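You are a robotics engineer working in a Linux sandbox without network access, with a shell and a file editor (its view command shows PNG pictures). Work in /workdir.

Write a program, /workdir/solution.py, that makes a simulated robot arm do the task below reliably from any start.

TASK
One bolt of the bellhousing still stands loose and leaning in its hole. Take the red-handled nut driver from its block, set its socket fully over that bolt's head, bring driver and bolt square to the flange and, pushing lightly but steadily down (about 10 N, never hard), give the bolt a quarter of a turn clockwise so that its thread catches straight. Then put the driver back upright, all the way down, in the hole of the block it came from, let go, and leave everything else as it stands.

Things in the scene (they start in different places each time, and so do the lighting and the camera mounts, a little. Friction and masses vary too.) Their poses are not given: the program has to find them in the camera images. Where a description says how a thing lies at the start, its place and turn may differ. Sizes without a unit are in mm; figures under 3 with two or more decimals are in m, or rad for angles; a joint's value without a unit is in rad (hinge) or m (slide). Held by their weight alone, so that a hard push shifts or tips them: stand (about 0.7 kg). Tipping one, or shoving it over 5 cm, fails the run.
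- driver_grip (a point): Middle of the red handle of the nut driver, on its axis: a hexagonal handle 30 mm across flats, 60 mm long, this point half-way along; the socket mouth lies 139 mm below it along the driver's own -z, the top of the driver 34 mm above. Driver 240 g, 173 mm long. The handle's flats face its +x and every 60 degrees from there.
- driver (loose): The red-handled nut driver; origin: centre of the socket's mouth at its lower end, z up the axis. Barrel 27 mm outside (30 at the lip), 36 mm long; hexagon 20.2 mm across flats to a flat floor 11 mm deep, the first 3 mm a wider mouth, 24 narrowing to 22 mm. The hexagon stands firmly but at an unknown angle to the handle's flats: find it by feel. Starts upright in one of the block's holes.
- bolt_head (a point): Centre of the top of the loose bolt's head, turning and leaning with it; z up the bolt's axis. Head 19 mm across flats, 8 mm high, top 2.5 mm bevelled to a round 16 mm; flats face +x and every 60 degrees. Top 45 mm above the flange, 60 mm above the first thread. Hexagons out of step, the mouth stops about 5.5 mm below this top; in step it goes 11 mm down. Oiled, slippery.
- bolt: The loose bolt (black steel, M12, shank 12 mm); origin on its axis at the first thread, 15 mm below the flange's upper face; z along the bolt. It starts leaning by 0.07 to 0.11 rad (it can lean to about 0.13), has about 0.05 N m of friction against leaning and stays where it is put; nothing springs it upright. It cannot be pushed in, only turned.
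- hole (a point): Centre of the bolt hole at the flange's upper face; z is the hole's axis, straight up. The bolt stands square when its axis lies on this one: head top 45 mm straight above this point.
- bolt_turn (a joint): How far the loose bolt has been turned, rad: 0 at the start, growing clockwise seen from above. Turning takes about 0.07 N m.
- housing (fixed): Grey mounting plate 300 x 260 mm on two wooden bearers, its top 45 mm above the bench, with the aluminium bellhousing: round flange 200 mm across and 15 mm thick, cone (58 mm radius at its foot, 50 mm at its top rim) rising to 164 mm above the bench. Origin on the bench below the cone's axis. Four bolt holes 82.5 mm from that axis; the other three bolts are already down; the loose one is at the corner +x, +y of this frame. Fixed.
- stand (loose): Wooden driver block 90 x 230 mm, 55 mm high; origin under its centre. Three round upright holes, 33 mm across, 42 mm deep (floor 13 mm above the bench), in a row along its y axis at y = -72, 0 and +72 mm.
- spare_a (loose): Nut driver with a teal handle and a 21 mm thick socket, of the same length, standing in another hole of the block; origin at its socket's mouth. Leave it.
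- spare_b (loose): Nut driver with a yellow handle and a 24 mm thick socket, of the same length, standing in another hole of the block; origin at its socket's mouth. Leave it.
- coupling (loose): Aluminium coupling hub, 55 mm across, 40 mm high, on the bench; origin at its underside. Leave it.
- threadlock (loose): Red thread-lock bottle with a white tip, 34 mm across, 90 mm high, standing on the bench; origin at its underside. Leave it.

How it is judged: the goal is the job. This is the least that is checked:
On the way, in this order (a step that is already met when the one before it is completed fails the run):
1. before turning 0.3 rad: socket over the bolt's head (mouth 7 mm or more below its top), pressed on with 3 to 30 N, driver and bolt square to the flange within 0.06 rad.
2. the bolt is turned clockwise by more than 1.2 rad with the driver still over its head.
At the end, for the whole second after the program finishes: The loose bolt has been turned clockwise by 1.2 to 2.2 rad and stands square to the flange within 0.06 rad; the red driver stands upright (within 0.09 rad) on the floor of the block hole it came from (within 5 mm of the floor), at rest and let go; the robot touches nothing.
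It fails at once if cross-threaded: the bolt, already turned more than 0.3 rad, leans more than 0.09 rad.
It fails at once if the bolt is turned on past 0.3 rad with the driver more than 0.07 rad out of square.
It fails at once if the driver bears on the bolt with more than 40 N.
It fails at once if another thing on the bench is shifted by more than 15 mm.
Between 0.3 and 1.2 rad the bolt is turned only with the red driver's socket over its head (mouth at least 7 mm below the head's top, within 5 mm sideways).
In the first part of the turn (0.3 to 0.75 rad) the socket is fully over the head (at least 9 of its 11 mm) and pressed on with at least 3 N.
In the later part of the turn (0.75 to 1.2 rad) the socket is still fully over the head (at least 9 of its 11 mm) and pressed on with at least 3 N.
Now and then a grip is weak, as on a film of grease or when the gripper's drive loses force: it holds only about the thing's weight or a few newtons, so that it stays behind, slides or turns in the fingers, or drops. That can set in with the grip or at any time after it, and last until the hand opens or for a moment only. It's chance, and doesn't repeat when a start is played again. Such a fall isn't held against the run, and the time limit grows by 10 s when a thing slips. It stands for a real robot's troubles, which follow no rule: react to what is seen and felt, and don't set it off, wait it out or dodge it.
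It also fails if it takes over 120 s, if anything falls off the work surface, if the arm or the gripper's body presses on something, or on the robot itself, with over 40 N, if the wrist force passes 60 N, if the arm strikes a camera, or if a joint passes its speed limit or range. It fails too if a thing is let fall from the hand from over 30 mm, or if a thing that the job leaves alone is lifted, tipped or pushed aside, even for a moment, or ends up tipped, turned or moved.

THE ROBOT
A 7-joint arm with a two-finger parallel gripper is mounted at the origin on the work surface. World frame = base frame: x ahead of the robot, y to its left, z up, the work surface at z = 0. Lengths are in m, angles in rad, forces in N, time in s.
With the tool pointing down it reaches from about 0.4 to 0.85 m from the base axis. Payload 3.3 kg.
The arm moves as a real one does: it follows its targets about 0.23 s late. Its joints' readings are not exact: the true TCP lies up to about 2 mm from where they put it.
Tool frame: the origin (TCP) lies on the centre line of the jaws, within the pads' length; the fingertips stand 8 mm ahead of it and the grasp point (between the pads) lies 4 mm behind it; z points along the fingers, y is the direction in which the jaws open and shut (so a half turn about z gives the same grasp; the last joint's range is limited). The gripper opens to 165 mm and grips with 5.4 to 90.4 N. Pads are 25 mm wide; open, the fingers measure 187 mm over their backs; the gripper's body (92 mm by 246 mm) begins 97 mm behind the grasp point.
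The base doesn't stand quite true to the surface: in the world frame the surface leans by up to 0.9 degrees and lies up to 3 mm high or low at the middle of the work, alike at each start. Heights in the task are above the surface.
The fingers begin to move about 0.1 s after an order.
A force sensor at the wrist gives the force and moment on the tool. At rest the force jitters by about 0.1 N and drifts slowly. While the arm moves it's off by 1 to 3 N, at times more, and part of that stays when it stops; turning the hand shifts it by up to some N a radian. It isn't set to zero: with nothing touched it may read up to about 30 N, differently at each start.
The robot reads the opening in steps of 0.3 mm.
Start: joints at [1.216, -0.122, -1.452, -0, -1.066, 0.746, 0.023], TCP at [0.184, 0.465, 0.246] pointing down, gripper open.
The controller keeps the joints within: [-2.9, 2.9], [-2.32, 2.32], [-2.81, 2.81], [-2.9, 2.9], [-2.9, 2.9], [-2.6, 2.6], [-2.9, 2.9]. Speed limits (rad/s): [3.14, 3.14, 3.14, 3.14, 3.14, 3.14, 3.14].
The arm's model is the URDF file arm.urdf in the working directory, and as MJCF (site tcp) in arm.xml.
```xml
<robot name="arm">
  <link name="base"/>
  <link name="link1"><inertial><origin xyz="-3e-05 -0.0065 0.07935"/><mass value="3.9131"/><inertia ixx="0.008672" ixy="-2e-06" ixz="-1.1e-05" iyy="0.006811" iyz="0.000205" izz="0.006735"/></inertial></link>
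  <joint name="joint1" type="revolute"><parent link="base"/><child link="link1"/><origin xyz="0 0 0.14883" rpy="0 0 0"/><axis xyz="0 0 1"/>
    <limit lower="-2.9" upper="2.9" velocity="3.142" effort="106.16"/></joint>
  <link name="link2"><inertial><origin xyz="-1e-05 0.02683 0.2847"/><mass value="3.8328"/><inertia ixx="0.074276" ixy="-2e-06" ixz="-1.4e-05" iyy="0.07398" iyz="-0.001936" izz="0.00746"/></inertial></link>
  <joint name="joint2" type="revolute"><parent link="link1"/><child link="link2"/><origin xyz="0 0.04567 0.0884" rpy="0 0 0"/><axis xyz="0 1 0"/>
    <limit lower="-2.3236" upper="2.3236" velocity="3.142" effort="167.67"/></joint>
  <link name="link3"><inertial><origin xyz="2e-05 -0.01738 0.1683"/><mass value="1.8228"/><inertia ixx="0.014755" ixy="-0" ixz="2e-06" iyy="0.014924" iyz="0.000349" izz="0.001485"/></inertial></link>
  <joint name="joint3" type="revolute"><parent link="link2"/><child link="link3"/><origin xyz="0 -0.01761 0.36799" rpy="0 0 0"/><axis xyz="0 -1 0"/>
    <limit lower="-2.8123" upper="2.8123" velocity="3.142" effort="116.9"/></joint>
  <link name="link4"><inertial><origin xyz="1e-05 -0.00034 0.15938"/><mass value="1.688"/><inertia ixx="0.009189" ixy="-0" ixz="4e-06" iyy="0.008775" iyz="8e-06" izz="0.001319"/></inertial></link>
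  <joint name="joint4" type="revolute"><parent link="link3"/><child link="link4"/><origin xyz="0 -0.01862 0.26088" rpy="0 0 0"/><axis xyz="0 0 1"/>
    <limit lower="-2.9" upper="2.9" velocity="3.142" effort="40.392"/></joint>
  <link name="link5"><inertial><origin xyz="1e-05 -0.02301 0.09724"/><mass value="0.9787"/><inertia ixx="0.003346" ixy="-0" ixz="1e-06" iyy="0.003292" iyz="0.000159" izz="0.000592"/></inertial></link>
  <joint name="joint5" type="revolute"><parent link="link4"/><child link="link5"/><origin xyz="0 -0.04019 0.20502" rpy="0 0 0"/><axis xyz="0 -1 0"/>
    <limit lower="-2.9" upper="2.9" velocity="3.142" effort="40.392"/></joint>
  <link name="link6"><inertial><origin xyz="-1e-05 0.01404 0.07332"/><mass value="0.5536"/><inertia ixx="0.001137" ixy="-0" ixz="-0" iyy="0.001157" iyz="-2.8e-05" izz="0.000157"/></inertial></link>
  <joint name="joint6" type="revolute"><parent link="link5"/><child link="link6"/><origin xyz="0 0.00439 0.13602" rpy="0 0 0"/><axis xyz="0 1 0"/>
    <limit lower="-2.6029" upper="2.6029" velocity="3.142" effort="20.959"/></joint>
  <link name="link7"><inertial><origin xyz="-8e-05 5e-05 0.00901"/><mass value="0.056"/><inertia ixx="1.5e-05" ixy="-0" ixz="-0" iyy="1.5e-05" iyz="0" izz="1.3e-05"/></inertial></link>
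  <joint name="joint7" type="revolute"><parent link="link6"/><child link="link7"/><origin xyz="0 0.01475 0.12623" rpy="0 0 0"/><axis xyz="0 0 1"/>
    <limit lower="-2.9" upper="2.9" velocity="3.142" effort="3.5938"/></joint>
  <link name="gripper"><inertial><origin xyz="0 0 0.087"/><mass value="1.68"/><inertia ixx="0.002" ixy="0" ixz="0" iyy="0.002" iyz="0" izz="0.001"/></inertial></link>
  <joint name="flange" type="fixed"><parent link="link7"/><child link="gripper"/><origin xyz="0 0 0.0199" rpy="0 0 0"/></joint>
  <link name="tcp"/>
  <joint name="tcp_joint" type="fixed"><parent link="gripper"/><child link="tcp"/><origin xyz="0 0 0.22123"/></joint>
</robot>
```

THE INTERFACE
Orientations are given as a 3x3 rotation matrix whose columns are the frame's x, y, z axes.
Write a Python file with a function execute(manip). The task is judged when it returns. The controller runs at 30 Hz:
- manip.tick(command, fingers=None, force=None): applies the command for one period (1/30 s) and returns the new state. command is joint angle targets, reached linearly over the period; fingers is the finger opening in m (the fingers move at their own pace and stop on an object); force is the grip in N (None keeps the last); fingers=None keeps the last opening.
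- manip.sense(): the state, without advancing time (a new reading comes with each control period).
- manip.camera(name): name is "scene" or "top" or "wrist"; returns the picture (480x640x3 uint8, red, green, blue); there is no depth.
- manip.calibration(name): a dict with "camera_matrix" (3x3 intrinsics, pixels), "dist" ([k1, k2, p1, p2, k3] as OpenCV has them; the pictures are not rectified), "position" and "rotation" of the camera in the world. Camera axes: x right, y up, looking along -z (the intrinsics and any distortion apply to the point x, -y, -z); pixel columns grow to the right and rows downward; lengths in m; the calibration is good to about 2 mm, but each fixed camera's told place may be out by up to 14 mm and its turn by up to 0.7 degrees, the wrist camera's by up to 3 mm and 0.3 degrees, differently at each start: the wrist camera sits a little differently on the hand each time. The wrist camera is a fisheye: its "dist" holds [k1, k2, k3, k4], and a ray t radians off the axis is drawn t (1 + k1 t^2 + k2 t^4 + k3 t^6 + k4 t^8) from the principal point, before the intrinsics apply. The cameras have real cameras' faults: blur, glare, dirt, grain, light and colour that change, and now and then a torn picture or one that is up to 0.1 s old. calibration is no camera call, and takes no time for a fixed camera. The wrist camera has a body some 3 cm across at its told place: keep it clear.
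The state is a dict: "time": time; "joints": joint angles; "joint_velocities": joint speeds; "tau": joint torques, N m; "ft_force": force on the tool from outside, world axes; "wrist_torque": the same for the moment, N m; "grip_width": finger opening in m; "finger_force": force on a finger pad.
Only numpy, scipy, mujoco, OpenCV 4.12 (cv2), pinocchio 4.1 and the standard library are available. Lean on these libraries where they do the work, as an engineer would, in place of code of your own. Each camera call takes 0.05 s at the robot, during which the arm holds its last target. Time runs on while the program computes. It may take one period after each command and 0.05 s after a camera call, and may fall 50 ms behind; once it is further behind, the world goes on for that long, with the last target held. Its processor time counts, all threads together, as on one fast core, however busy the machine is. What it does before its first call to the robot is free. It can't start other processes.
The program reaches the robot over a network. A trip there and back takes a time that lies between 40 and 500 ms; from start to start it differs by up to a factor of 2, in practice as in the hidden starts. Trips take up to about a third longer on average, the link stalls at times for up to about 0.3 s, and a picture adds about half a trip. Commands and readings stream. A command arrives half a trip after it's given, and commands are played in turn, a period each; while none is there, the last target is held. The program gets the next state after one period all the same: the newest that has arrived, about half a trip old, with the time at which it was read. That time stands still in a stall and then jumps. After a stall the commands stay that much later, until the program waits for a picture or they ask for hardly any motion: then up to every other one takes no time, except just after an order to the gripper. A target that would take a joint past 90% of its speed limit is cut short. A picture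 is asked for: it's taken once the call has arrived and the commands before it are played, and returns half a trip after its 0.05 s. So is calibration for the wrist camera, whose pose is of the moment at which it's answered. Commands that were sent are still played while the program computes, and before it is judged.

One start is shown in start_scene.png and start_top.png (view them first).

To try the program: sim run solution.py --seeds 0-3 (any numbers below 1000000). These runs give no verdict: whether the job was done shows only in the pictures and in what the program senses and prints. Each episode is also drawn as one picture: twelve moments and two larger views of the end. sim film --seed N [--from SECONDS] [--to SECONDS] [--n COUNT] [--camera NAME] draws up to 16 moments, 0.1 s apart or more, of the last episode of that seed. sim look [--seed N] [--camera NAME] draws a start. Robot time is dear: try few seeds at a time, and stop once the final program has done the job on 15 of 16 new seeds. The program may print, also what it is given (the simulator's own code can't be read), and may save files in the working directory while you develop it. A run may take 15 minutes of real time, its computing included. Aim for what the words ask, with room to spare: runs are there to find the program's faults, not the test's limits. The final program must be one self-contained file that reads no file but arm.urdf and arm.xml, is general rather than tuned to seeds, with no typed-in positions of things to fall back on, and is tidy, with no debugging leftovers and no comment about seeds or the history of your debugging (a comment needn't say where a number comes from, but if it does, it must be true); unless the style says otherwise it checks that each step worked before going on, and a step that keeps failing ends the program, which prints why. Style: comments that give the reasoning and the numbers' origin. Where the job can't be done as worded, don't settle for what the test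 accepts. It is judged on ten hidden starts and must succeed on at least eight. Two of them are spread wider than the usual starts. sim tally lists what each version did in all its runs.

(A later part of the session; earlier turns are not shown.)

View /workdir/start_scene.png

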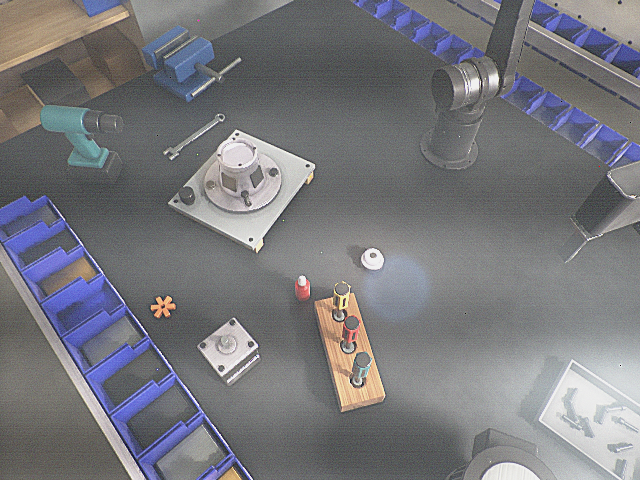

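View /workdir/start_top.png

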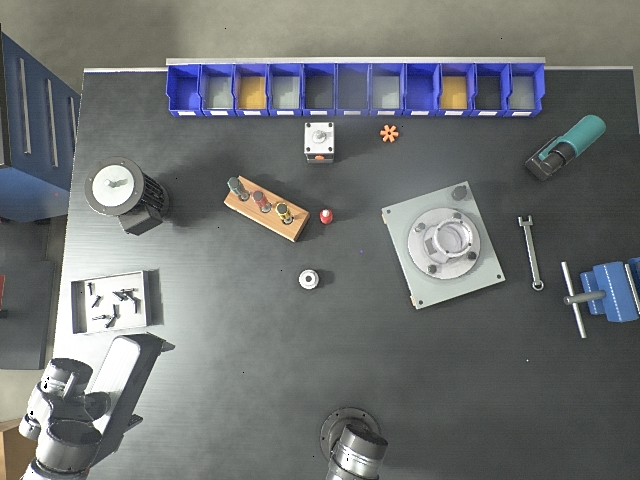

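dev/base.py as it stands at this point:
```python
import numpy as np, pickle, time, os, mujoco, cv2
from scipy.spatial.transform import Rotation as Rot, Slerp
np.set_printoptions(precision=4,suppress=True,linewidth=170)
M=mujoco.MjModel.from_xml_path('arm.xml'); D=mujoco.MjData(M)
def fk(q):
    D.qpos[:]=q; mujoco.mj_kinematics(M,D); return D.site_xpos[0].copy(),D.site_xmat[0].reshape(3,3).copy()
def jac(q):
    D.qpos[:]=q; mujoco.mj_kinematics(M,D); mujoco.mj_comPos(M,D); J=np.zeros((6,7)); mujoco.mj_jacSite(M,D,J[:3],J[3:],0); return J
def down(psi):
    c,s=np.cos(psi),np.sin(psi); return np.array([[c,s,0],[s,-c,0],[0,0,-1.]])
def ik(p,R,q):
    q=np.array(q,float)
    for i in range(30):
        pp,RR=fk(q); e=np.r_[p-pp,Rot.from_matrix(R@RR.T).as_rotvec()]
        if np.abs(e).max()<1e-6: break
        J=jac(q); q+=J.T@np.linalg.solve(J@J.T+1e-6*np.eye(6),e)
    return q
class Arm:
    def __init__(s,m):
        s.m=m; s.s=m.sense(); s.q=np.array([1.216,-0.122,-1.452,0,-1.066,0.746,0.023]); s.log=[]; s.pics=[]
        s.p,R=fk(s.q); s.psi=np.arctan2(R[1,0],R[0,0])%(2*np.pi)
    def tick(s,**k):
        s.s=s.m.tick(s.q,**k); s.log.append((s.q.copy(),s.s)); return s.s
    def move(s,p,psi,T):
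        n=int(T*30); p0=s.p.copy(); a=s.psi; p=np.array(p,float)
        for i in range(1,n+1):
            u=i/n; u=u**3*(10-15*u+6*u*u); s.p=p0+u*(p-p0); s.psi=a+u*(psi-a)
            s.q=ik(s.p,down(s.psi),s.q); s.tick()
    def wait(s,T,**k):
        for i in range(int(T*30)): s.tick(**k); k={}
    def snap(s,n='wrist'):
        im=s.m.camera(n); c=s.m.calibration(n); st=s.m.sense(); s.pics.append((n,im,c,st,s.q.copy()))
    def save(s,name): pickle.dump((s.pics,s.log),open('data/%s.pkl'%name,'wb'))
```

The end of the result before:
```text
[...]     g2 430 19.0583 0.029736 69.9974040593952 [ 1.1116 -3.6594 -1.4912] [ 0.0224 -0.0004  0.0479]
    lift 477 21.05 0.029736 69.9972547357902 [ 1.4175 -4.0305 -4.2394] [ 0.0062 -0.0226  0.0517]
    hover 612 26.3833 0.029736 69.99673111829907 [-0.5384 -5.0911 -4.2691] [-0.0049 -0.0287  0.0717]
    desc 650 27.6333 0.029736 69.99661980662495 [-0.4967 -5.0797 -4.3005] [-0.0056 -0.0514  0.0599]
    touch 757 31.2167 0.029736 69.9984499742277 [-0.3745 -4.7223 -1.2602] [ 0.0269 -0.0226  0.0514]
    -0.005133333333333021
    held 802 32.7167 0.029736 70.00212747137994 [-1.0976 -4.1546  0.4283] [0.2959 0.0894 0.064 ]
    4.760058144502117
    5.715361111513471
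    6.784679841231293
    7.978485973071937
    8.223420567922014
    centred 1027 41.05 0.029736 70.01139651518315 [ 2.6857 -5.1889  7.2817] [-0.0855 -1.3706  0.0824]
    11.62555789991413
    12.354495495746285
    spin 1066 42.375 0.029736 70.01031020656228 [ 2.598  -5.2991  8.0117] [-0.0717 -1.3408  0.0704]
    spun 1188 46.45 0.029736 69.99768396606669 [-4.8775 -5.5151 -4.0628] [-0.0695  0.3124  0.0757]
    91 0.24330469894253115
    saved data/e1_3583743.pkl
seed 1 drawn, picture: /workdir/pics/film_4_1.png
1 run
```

```bash
cd /workdir; cat > dev/show.py <<'E'
import sys; sys.path.insert(0,'dev')
from base import *
def load(n):
    return pickle.load(open(n if n.endswith('pkl') else 'data/%s.pkl'%n,'rb'))
def plot(log,i0,i1,out='/tmp/p.png'):
    L=log[i0:i1]; W=1700; H=170
    P=np.array([fk(s['joints'])[0] for q,_,_,s in L])*1000; C=np.array([fk(q)[0] for q,_,_,s in L])*1000
    F=np.array([s['ft_force'] for *_,s in L]); T=np.array([s['wrist_torque'] for *_,s in L])
    q7=np.array([[q[6],s['joints'][6]] for q,_,_,s in L])
    rows=[('z',np.c_[C[:,2],P[:,2]]),('xy err',(P-C)[:,:2].clip(-3,3)),('Fz',F[:,2:]),('Fxy',F[:,:2]),('Txy',T[:,:2]),('Tz',T[:,2:]),('q7',q7),('w,ff',np.array([[s['grip_width']*1000,s['finger_force']] for *_,s in L]))]
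    im=np.full((H*len(rows),W,3),255,np.uint8)
    for k,(n,Y) in enumerate(rows):
        lo,hi=Y.min(),Y.max()+1e-9
        for j in range(Y.shape[1]):
            pts=np.c_[np.linspace(0,W-1,len(Y)),k*H+H-8-(Y[:,j]-lo)/(hi-lo)*(H-16)].astype(np.int32)
            cv2.polylines(im,[pts],False,[(200,0,0),(0,0,220),(0,150,0)][j],1,cv2.LINE_AA)
        cv2.putText(im,'%s %.3f..%.3f'%(n,lo,hi),(5,k*H+18),0,.6,(0,0,0),1,cv2.LINE_AA); cv2.line(im,(0,k*H),(W,k*H),(0,0,0))
    for i in range(0,len(L),60):
        x=int(i/(len(L)-1)*(W-1)); cv2.line(im,(x,0),(x,len(im)),(210,210,210)); cv2.putText(im,'%d/%.1f'%(i+i0,L[i][3]['time']),(x,len(im)-30),0,.4,(0,0,0))
    cv2.imwrite(out,im)
def sheet(pics,idx,out='/tmp/m.png',box=None,s=1,w=3):
    im=[pics[i][1][...,::-1] for i in idx]
    if box: im=[cv2.resize(x[box[1]:box[3],box[0]:box[2]],None,fx=s,fy=s,interpolation=cv2.INTER_CUBIC) for x in im]
    while len(im)%w: im.append(im[0]*0)
    cv2.imwrite(out,np.vstack([np.hstack(im[i:i+w]) for i in range(0,len(im),w)]))
E
python3 -c "
import sys; sys.path.insert(0,'dev')
from show import *
c,p,l=load('e1_3583743'); print(len(p)); plot(l,640,1260); sheet(p,range(6,15),box=(230,170,390,330),s=4)"
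```

View /tmp/p.png

View /tmp/m.png

View /workdir/pics/film_4_1.png

```text
15
```

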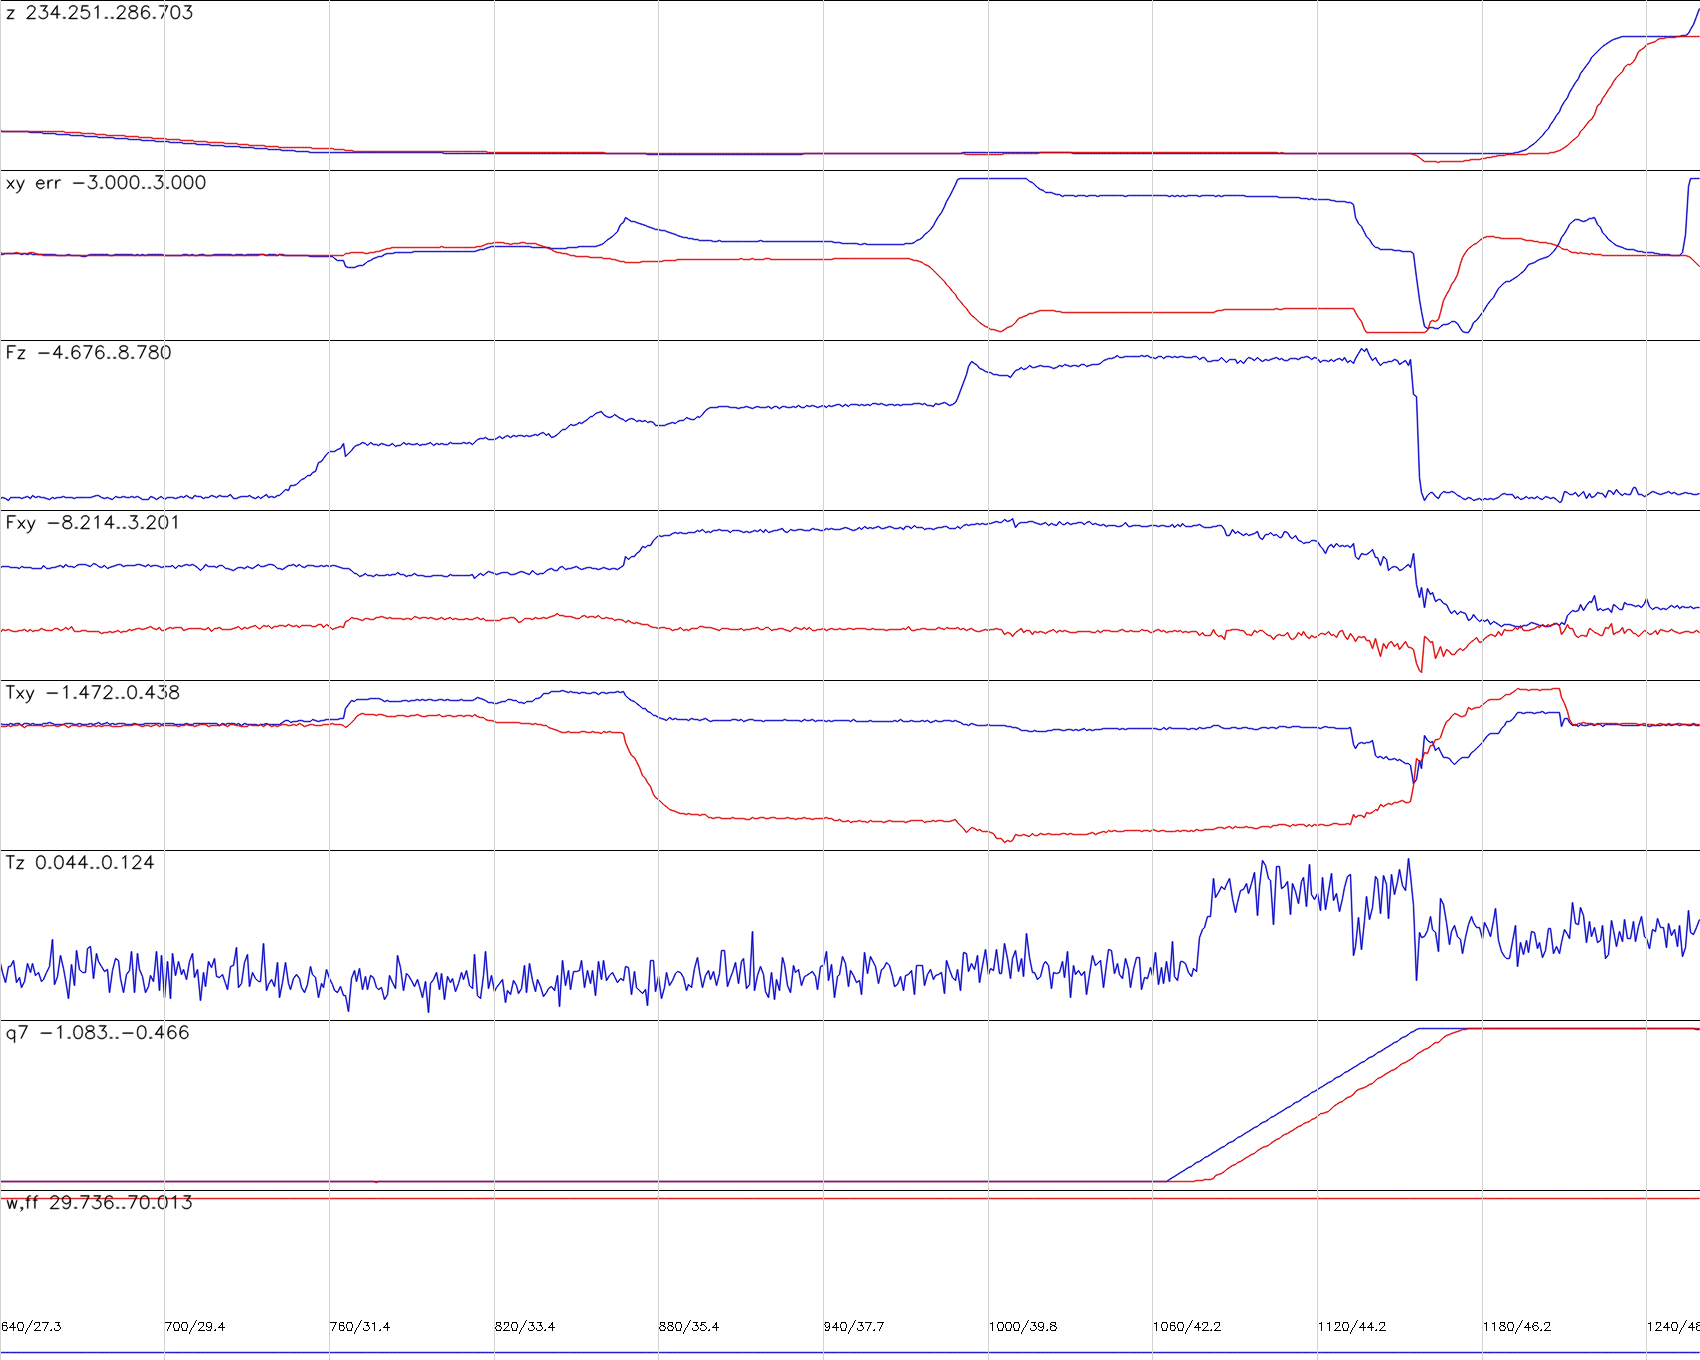

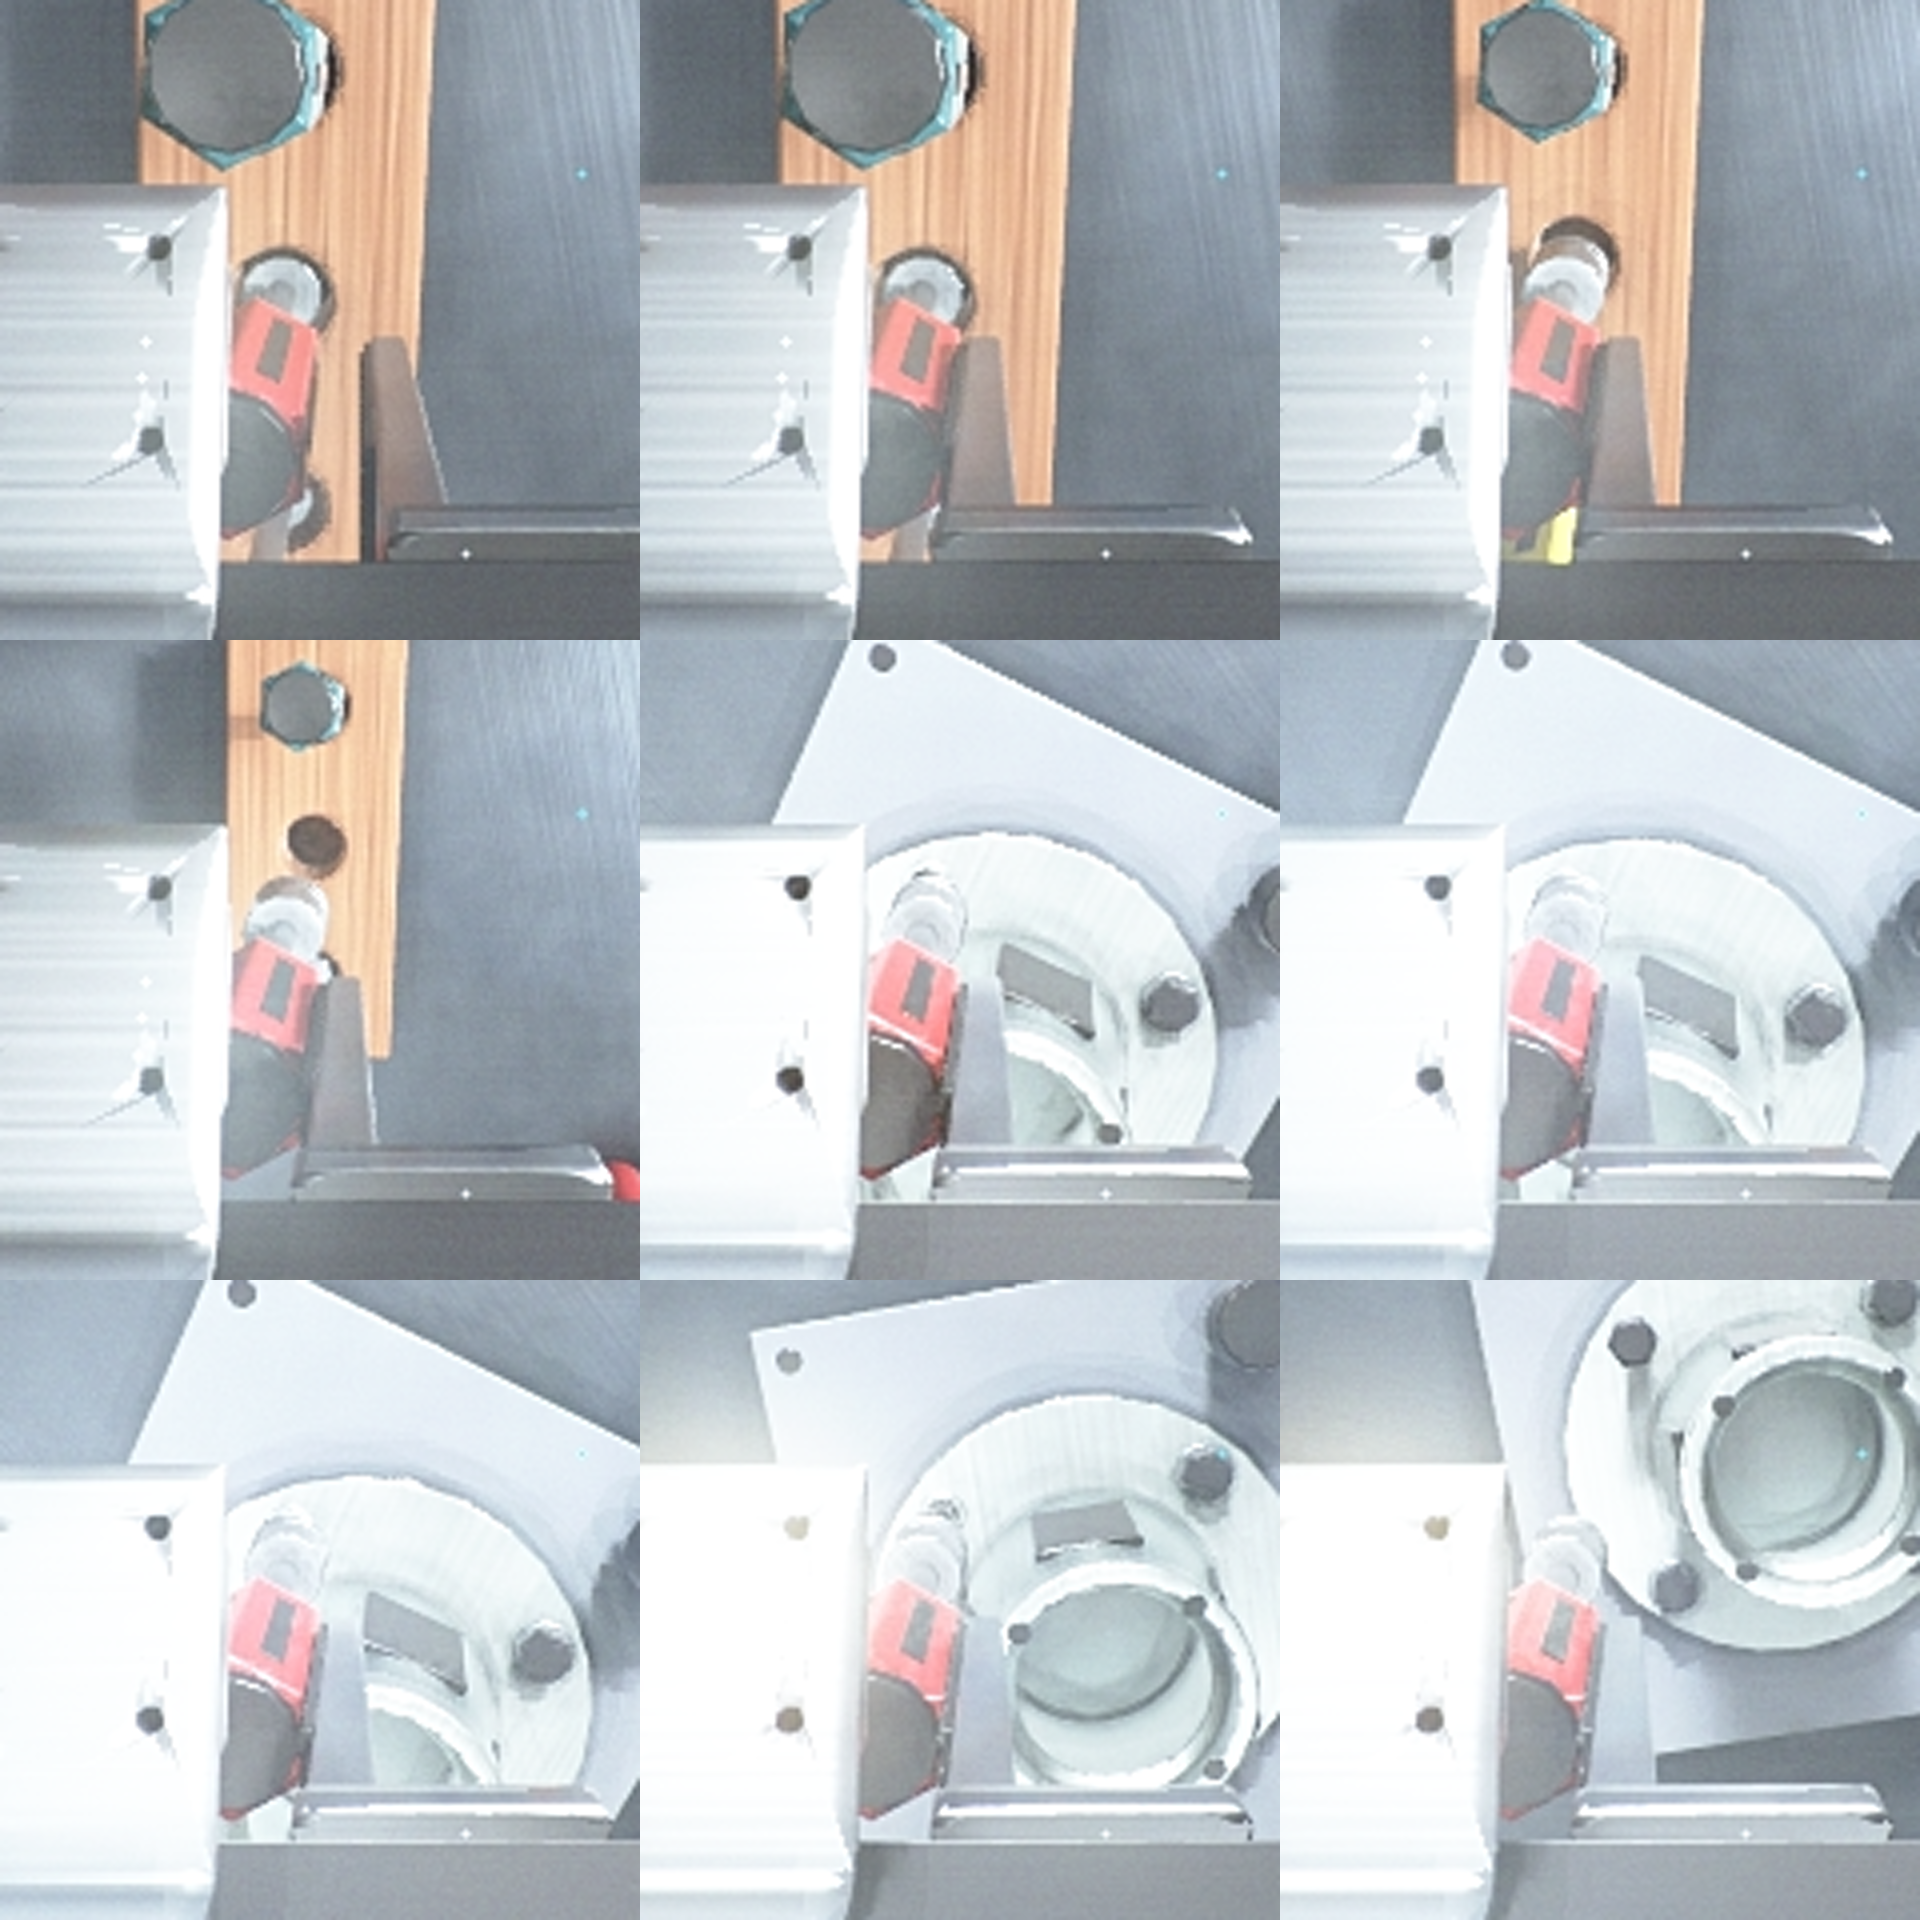

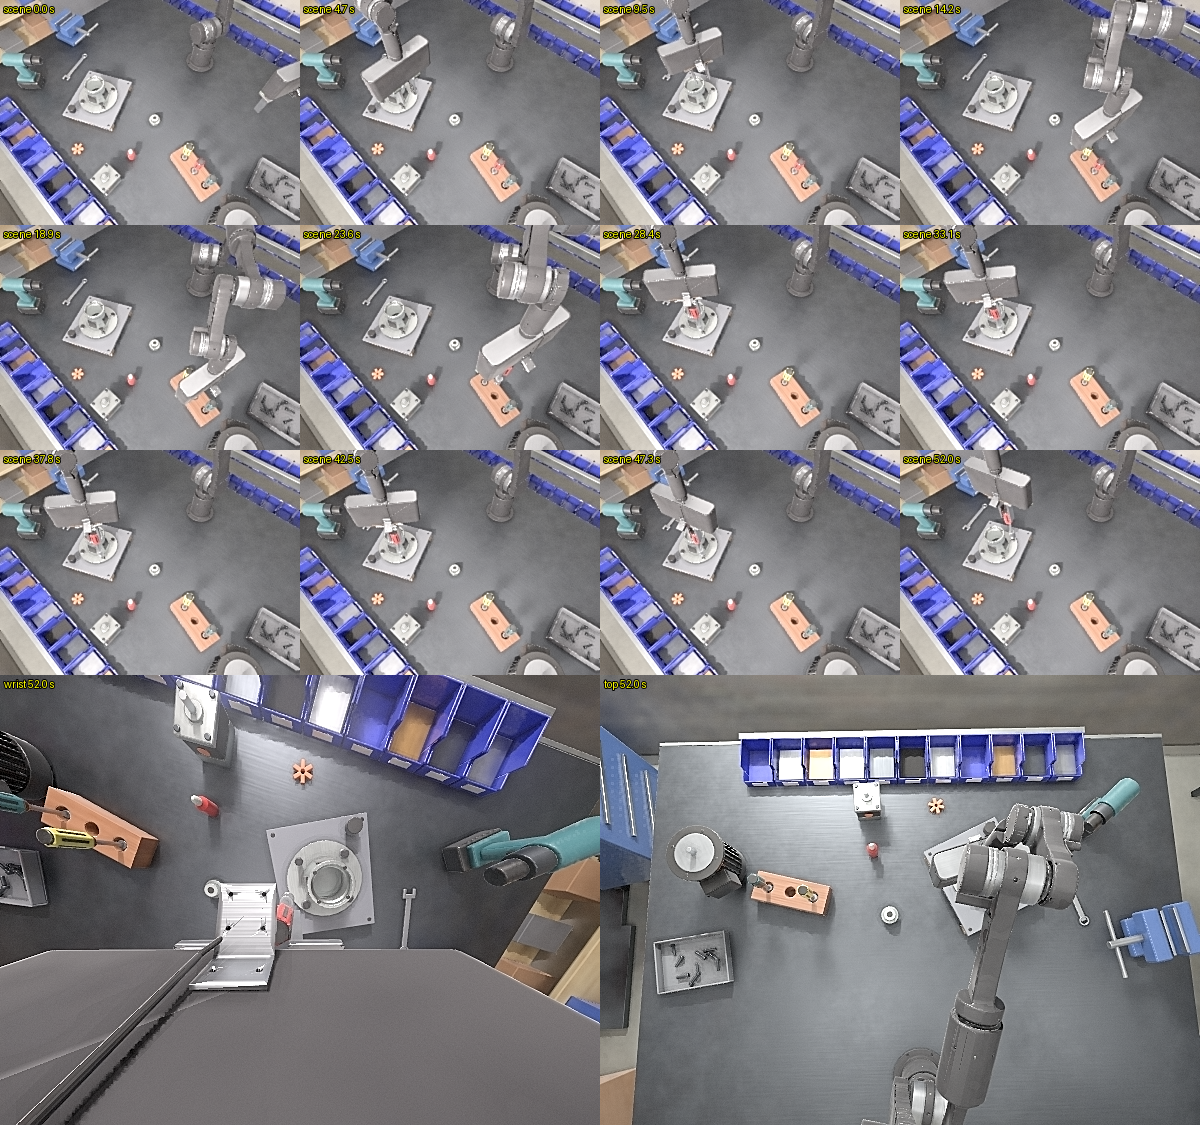

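```bash
cd /workdir; python3 -c "
import sys; sys.path.insert(0,'dev')
from show import *
c,p,l=load('e1_3583743')
def tip(q): a,R=fk(q); return (a+R[:,2]*.135)*1000
t0=tip(l[650][0]); F0=np.mean([x[3]['ft_force'] for x in l[640:650]],0);T0=np.mean([x[3]['wrist_torque'] for x in l[640:650]],0)
np.set_printoptions(precision=2)
for i in list(range(730,1230,6)):
    q,_,_,s=l[i]; print(i,tip(q)-t0,tip(s['joints'])-t0,(s['joints']-q)[:6]*1000,s['ft_force']-F0,(s['wrist_torque']-T0))
print(l[900][0]); J=jac(l[900][0]); print(J)
"
```

```text
730 [-0.03 -0.03 -5.33] [-0.02 -0.02 -4.37] [-0.06  0.14  1.92  0.08 -0.21  1.56] [0.09 0.11 0.14] [-0.   -0.    0.01]
736 [-0.03 -0.03 -5.73] [-0.02 -0.02 -4.78] [-0.06  0.14  1.91  0.09 -0.21  1.55] [0.04 0.34 0.16] [-0.   -0.    0.02]
742 [-0.03 -0.03 -6.13] [-0.02 -0.02 -5.15] [-0.05  0.15  1.97  0.09 -0.22  1.6 ] [-0.11  0.34  0.26] [-0.    0.01 -0.01]
748 [-0.03 -0.04 -6.53] [-0.03 -0.06 -5.32] [-0.04 -0.07  2.1   0.   -0.07  1.96] [0.09 0.33 1.18] [0.04 0.01 0.  ]
754 [-0.03 -0.04 -6.93] [-0.05 -0.07 -5.49] [-0.05 -0.21  2.33 -0.01  0.01  2.34] [0.12 0.3  2.24] [ 0.05  0.01 -0.  ]
760 [-0.03 -0.04 -7.07] [-0.07 -0.06 -5.74] [-0.05 -0.42  1.84 -0.    0.19  2.17] [0.08 0.32 4.05] [ 0.06  0.02 -0.  ]
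766 [-0.03 -0.04 -7.07] [-0.58  0.02 -6.3 ] [-0.03 -0.39  0.87 -0.03  0.19  2.27] [-0.07  0.67  3.66] [ 0.19 -0.02 -0.01]
772 [-0.03 -0.04 -7.07] [-0.51  0.05 -6.6 ] [ 0.02 -0.45  0.27 -0.02  0.17  1.55] [-0.62  0.75  4.87] [ 0.31  0.16 -0.01]
778 [-0.03 -0.04 -7.07] [-0.09  0.09 -6.69] [ 0.19 -0.45  0.11 -0.02  0.17  0.58] [-0.62  0.97  4.63] [ 0.31  0.15 -0.01]
784 [-0.03 -0.04 -7.07] [ 0.11  0.24 -6.72] [ 0.47 -0.47  0.03 -0.02  0.17  0.18] [-0.51  0.9   4.54] [ 0.28  0.12 -0.01]
790 [-0.03 -0.04 -7.07] [ 0.15  0.23 -6.74] [ 0.47 -0.46  0.02 -0.02  0.17  0.09] [-0.64  0.83  4.67] [ 0.29  0.13 -0.  ]
796 [-0.03 -0.04 -7.07] [ 0.18  0.23 -6.75] [ 0.49 -0.45  0.01 -0.03  0.18  0.03] [-0.68  0.9   4.78] [ 0.3   0.13 -0.02]
802 [-0.03 -0.04 -7.27] [ 0.19  0.24 -6.75] [ 0.5  -0.43  0.39 -0.02  0.14  0.33] [-0.7   0.79  4.69] [ 0.29  0.12 -0.01]
808 [-0.03 -0.04 -7.27] [ 0.18  0.25 -6.75] [ 0.51 -0.43  0.39 -0.02  0.13  0.34] [-0.6   0.84  4.8 ] [0.31 0.13 0.  ]
814 [-0.03 -0.04 -7.27] [ 0.24  0.25 -6.79] [ 0.52 -0.44  0.32 -0.01  0.13  0.17] [-0.6   0.94  5.14] [ 0.33  0.12 -0.01]
820 [-0.03 -0.04 -7.27] [ 0.43  0.41 -6.87] [ 0.83 -0.43  0.16 -0.03  0.16 -0.27] [-0.47  0.77  5.12] [ 0.26  0.06 -0.01]
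826 [-0.03 -0.04 -7.27] [ 0.42  0.36 -6.89] [ 0.73 -0.45  0.11 -0.02  0.17 -0.3 ] [-0.54  0.95  5.28] [ 0.3   0.05 -0.01]
832 [-0.03 -0.04 -7.27] [ 0.42  0.39 -6.91] [ 0.79 -0.44  0.08 -0.02  0.17 -0.31] [-0.43  0.89  5.47] [ 0.27  0.03 -0.01]
838 [-0.03 -0.04 -7.27] [ 0.37  0.27 -6.92] [ 0.57 -0.45  0.05 -0.01  0.18 -0.29] [-0.47  0.95  5.71] [ 0.38  0.01 -0.01]
844 [-0.04 -0.04 -7.47] [ 0.36  0.02 -6.95] [ 0.19 -0.37  0.46  0.02  0.15 -0.02] [-0.04  1.11  5.75] [ 0.41 -0.07 -0.02]
850 [-0.04 -0.04 -7.47] [ 0.42 -0.11 -7.02] [ 0.02 -0.25  0.47  0.01  0.17 -0.18] [0.08 0.87 6.41] [ 0.39 -0.08  0.  ]
856 [-0.04 -0.04 -7.47] [ 0.45 -0.16 -7.09] [-0.04 -0.21  0.38  0.    0.17 -0.35] [-0.11  1.03  7.13] [ 0.39 -0.07  0.  ]
862 [-0.04 -0.04 -7.47] [ 0.88 -0.25 -7.21] [-0.06 -0.2   0.19  0.    0.17 -1.42] [-0.15  0.87  7.08] [ 0.39 -0.07 -0.  ]
868 [-0.04 -0.04 -7.47] [ 1.93 -0.44 -7.44] [-0.06  0.    0.02  0.01  0.22 -3.72] [0.8  0.57 6.68] [ 0.35 -0.21  0.  ]
874 [-0.04 -0.04 -7.47] [ 1.56 -0.38 -7.43] [-0.06  0.02  0.04 -0.01  0.32 -2.83] [1.52 0.47 6.7 ] [ 0.19 -0.61 -0.01]
880 [-0.04 -0.04 -7.67] [ 1.3  -0.36 -7.41] [-0.07  0.06  0.45 -0.03  0.44 -1.78] [2.32 0.18 6.36] [ 0.08 -0.91 -0.  ]
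886 [-0.04 -0.04 -7.67] [ 1.01 -0.3  -7.39] [-0.07  0.06  0.46 -0.03  0.59 -1.02] [2.59 0.1  6.55] [ 0.07 -1.05  0.  ]
892 [-0.04 -0.04 -7.67] [ 0.81 -0.26 -7.37] [-0.07  0.04  0.48 -0.02  0.61 -0.58] [2.6  0.14 6.84] [ 0.07 -1.1  -0.01]
898 [-0.04 -0.04 -7.67] [ 0.7  -0.24 -7.38] [-0.06  0.02  0.42 -0.03  0.64 -0.37] [2.65 0.23 7.81] [ 0.04 -1.14  0.  ]
904 [-0.04 -0.04 -7.67] [ 0.68 -0.25 -7.41] [-0.06  0.03  0.37 -0.05  0.63 -0.38] [2.72 0.18 8.01] [ 0.05 -1.15  0.01]
910 [-0.04 -0.04 -7.67] [ 0.69 -0.24 -7.4 ] [-0.06  0.01  0.38 -0.04  0.63 -0.38] [2.65 0.12 7.94] [ 0.05 -1.14  0.01]
916 [-0.04 -0.04 -7.67] [ 0.69 -0.25 -7.4 ] [-0.07  0.02  0.38 -0.04  0.64 -0.38] [2.66 0.19 7.96] [ 0.04 -1.15 -0.  ]
922 [-0.04 -0.04 -7.67] [ 0.69 -0.24 -7.4 ] [-0.06  0.02  0.39 -0.04  0.64 -0.37] [2.73 0.06 8.03] [ 0.04 -1.14 -0.01]
928 [-0.04 -0.04 -7.67] [ 0.68 -0.24 -7.41] [-0.07  0.03  0.38 -0.03  0.63 -0.37] [ 2.79 -0.07  7.89] [ 0.05 -1.14 -0.01]
934 [-0.04 -0.04 -7.43] [ 0.68 -0.24 -7.4 ] [-0.08 -0.01 -0.1  -0.03  0.69 -0.76] [2.76 0.09 8.12] [ 0.05 -1.14 -0.  ]
940 [-0.04 -0.04 -7.37] [ 0.69 -0.24 -7.4 ] [-0.07 -0.02 -0.22 -0.03  0.71 -0.86] [2.75 0.16 8.04] [ 0.05 -1.14  0.  ]
946 [-0.04 -0.04 -7.37] [ 0.6  -0.23 -7.4 ] [-0.07 -0.02 -0.21 -0.04  0.72 -0.67] [2.81 0.15 8.13] [ 0.04 -1.16 -0.  ]
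952 [-0.04 -0.04 -7.37] [ 0.53 -0.2  -7.4 ] [-0.05 -0.02 -0.2  -0.04  0.72 -0.53] [2.78 0.12 8.15] [ 0.03 -1.19 -0.  ]
958 [-0.04 -0.04 -7.37] [ 0.51 -0.21 -7.39] [-0.06 -0.03 -0.21 -0.04  0.72 -0.49] [2.9  0.14 8.29] [ 0.04 -1.18  0.01]
964 [-0.04 -0.04 -7.37] [ 0.51 -0.21 -7.4 ] [-0.07 -0.02 -0.21 -0.03  0.72 -0.49] [3.03 0.1  8.16] [ 0.04 -1.17  0.  ]
970 [-0.05 -0.04 -7.37] [ 0.53 -0.22 -7.38] [-0.08  0.   -0.17 -0.04  0.74 -0.48] [3.03 0.06 8.15] [ 0.03 -1.19 -0.  ]
976 [-0.31  0.12 -7.35] [ 0.51 -0.21 -7.4 ] [-0.23  0.75  0.6  -0.03  1.03 -0.13] [2.96 0.18 8.19] [ 0.04 -1.18  0.  ]
982 [-1.11  0.61 -7.3 ] [ 0.52 -0.21 -7.39] [-0.74  3.01  3.04 -0.04  1.97  0.95] [2.92 0.19 8.17] [ 0.03 -1.17 -0.  ]
988 [-2.36  1.37 -7.22] [ 0.52 -0.22 -7.39] [-1.54  6.57  6.82 -0.05  3.44  2.64] [2.9  0.17 8.36] [ 0.05 -1.16 -0.  ]
994 [-3.66  2.15 -7.14] [ 0.49 -0.22 -7.62] [-2.36 10.06 10.02 -0.06  5.41  4.33] [ 3.18  0.13 11.9 ] [ 0.   -1.25  0.01]
1000 [-4.55  2.69 -7.08] [ 0.43 -0.2  -7.59] [-2.92 10.24  9.67 -0.07  8.09  5.27] [ 3.22  0.03 11.  ] [-0.   -1.31 -0.  ]
1006 [-4.89  2.9  -7.06] [-0.13 -0.1  -7.51] [-3.13  7.98  7.1  -0.07  8.11  3.79] [ 3.52 -0.3  10.73] [-0.02 -1.44  0.02]
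1012 [-4.92  2.91 -7.06] [-1.32  0.39 -7.31] [-2.73  4.97  4.14 -0.08  6.81  2.67] [ 3.32  0.12 11.39] [-0.08 -1.35  0.01]
1018 [-4.92  2.91 -7.06] [-1.82  0.62 -7.19] [-2.5   3.4   2.6  -0.09  6.22  1.95] [ 3.27 -0.14 11.46] [-0.09 -1.36 -0.  ]
1024 [-4.92  2.91 -7.06] [-2.07  0.64 -7.14] [-2.55  2.71  1.94 -0.09  5.95  1.69] [ 3.16  0.05 11.34] [-0.07 -1.34  0.  ]
1030 [-4.92  2.91 -7.18] [-2.16  0.6  -7.11] [-2.65  2.55  2.03 -0.08  5.85  1.85] [ 3.19 -0.14 11.52] [-0.07 -1.33 -0.01]
1036 [-4.92  2.91 -7.36] [-2.17  0.59 -7.13] [-2.65  2.59  2.38 -0.09  5.81  2.15] [ 3.34 -0.09 11.49] [-0.08 -1.34 -0.01]
1042 [-4.92  2.91 -7.36] [-2.14  0.59 -7.15] [-2.65  2.58  2.32 -0.08  5.82  2.06] [ 3.19 -0.03 11.99] [-0.06 -1.31 -0.01]
1048 [-4.92  2.91 -7.36] [-2.13  0.58 -7.15] [-2.65  2.38  2.09 -0.09  5.82  1.84] [ 3.03 -0.02 12.32] [-0.06 -1.3  -0.  ]
1054 [-4.92  2.91 -7.36] [-2.13  0.58 -7.16] [-2.66  2.34  2.02 -0.08  5.82  1.78] [ 3.1  -0.06 12.34] [-0.06 -1.3   0.01]
1060 [-4.92  2.91 -7.36] [-2.12  0.58 -7.15] [-2.65  2.31  2.   -0.09  5.83  1.78] [ 3.13 -0.14 12.32] [-0.06 -1.28 -0.  ]
1066 [-4.92  2.91 -7.36] [-2.13  0.59 -7.16] [-2.65  2.31  1.99 -0.08  5.83  1.78] [ 3.01 -0.09 12.36] [-0.05 -1.31 -0.  ]
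1072 [-4.92  2.91 -7.36] [-2.13  0.58 -7.16] [-2.65  2.31  1.99 -0.09  5.83  1.79] [ 3.05 -0.08 12.26] [-0.05 -1.29  0.01]
1078 [-4.92  2.91 -7.36] [-2.13  0.58 -7.16] [-2.65  2.31  1.98 -0.09  5.85  1.8 ] [ 3.04 -0.16 12.31] [-0.06 -1.29  0.02]
1084 [-4.92  2.91 -7.36] [-2.13  0.64 -7.17] [-2.58  2.31  1.97 -0.07  5.86  1.83] [ 3.07 -0.46 12.03] [-0.02 -1.25  0.04]
1090 [-4.92  2.91 -7.36] [-2.13  0.7  -7.17] [-2.48  2.3   1.96 -0.08  5.86  1.85] [ 2.52  0.07 12.08] [-0.04 -1.25  0.03]
1096 [-4.92  2.91 -7.36] [-2.15  0.7  -7.18] [-2.48  2.31  1.96 -0.09  5.83  1.84] [ 2.46 -0.38 12.2 ] [-0.06 -1.26  0.05]
1102 [-4.92  2.91 -7.36] [-2.18  0.71 -7.18] [-2.49  2.3   1.95 -0.07  5.81  1.88] [ 2.39 -0.35 11.99] [-0.06 -1.25  0.05]
1108 [-4.92  2.91 -7.36] [-2.21  0.72 -7.18] [-2.49  2.3   1.94 -0.07  5.79  1.9 ] [ 2.62 -0.39 12.02] [-0.03 -1.22  0.05]
1114 [-4.92  2.91 -7.36] [-2.24  0.72 -7.19] [-2.49  2.29  1.94 -0.08  5.74  1.91] [ 1.89 -0.4  12.27] [-0.04 -1.22  0.05]
1120 [-4.92  2.91 -7.36] [-2.31  0.73 -7.21] [-2.49  2.29  1.92 -0.08  5.65  1.91] [ 1.89 -0.48 12.2 ] [-0.04 -1.23  0.04]
1126 [-4.92  2.91 -7.36] [-2.37  0.75 -7.21] [-2.47  2.28  1.92 -0.08  5.54  1.92] [ 1.44 -0.28 11.9 ] [-0.04 -1.21  0.04]
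1132 [-4.92  2.91 -7.36] [-2.48  0.76 -7.23] [-2.48  2.28  1.92 -0.09  5.38  1.94] [ 1.48 -0.26 11.99] [-0.05 -1.22  0.05]
1138 [-4.92  2.91 -7.36] [-4.08 -0.35 -7.33] [-4.33  2.06  1.88 -0.35  3.14  2.02] [ 0.93 -0.73 13.11] [-0.23 -1.07  0.04]
1144 [-4.92  2.91 -7.36] [-4.68 -1.63 -7.43] [-5.76  2.09  1.78 -1.08  2.69  2.04] [ 0.76 -0.96 11.87] [-0.43 -0.99  0.05]
1150 [-4.92  2.91 -7.36] [-4.75 -1.68 -7.43] [-5.81  2.07  1.77 -1.13  2.63  2.07] [-0.21 -1.4  11.7 ] [-0.44 -0.94  0.05]
1156 [-4.92  2.91 -7.36] [-6.14 -2.7  -8.05] [-5.86  2.21  0.93 -3.17  1.57  2.3 ] [-1.26 -2.41  8.87] [-0.69 -0.4  -0.  ]
1162 [-4.92  2.91 -7.36] [ -8.87   0.45 -10.22] [-3.85  2.4  -2.16 -1.02 -1.21  2.54] [-1.84 -0.8   0.49] [-0.22 -0.24  0.02]
1168 [-4.92  2.91 -7.36] [ -8.73   1.64 -10.22] [-1.99  2.4  -2.17 -1.06 -1.28  2.66] [-3.24 -1.55  0.48] [-0.43  0.08  0.02]
1174 [-4.92  2.91 -7.36] [-9.3   3.21 -9.82] [-0.4   1.75 -2.19 -0.38 -1.31  4.51] [-3.42 -1.34 -0.14] [-0.41  0.12  0.02]
1180 [-4.92  2.91 -7.36] [-8.03  3.72 -9.11] [ 0.23  0.6  -2.2   0.16 -1.36  2.48] [-3.9  -0.84 -0.24] [-0.22  0.26  0.02]
1186 [-4.92  2.91 -7.36] [-6.71  3.72 -8.11] [ 0.37  0.06 -1.01  0.38 -1.38  1.19] [-4.28 -0.1   0.07] [-0.12  0.32  0.02]
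1192 [-4.92  2.91 -7.09] [-6.12  3.67 -7.71] [ 0.4  -0.06 -1.    0.46 -1.    0.51] [-4.42  0.2  -0.02] [0.11 0.44 0.03]
1198 [-4.91  2.93 -4.67] [-5.37  3.57 -7.49] [ 0.38 -0.4  -5.54  0.51  0.17 -3.93] [-4.12  0.09  0.09] [0.14 0.45 0.02]
1204 [-4.88  2.96  1.3 ] [-4.95  3.48 -7.22] [  0.3   -1.37 -17.15   0.52   1.74 -13.82] [-4.42  0.45  0.06] [0.14 0.46 0.02]
1210 [-4.83  3.01 10.2 ] [-3.63  3.22 -5.32] [  0.2   -3.12 -32.11   0.52   3.65 -27.88] [-4.23  0.03  0.53] [0.06 0.28 0.02]
1216 [-4.79  3.07 19.79] [-2.85  3.11  0.03] [  0.12  -5.42 -42.8    0.56   5.56 -36.21] [-2.77 -0.38  0.29] [-0.    0.03  0.03]
1222 [-4.75  3.11 27.42] [-2.82  3.07  8.99] [  0.03  -7.44 -42.85   0.53   5.55 -35.25] [-3.2  -0.24  0.45] [0.   0.02 0.02]
1228 [-4.73  3.13 31.55] [-3.93  3.08 17.05] [ -0.    -5.92 -33.63   0.2    3.2  -27.27] [-2.77 -0.29  0.34] [-0.01  0.03  0.02]
[-0.18  0.29 -1.07 -0.01 -0.91  0.88 -1.08]
[[ 0.13 -0.    0.35  0.09  0.45 -0.36  0.  ]
 [ 0.65  0.   -0.06  0.46 -0.08  0.07 -0.  ]
 [-0.   -0.66  0.56 -0.02  0.1   0.    0.  ]
 [ 0.    0.18 -0.18  0.96 -0.18  0.18 -0.  ]
 [ 0.    0.98 -0.98 -0.18 -0.98  0.98 -0.01]
 [ 1.    0.    0.    0.22  0.01 -0.01 -1.  ]]
```

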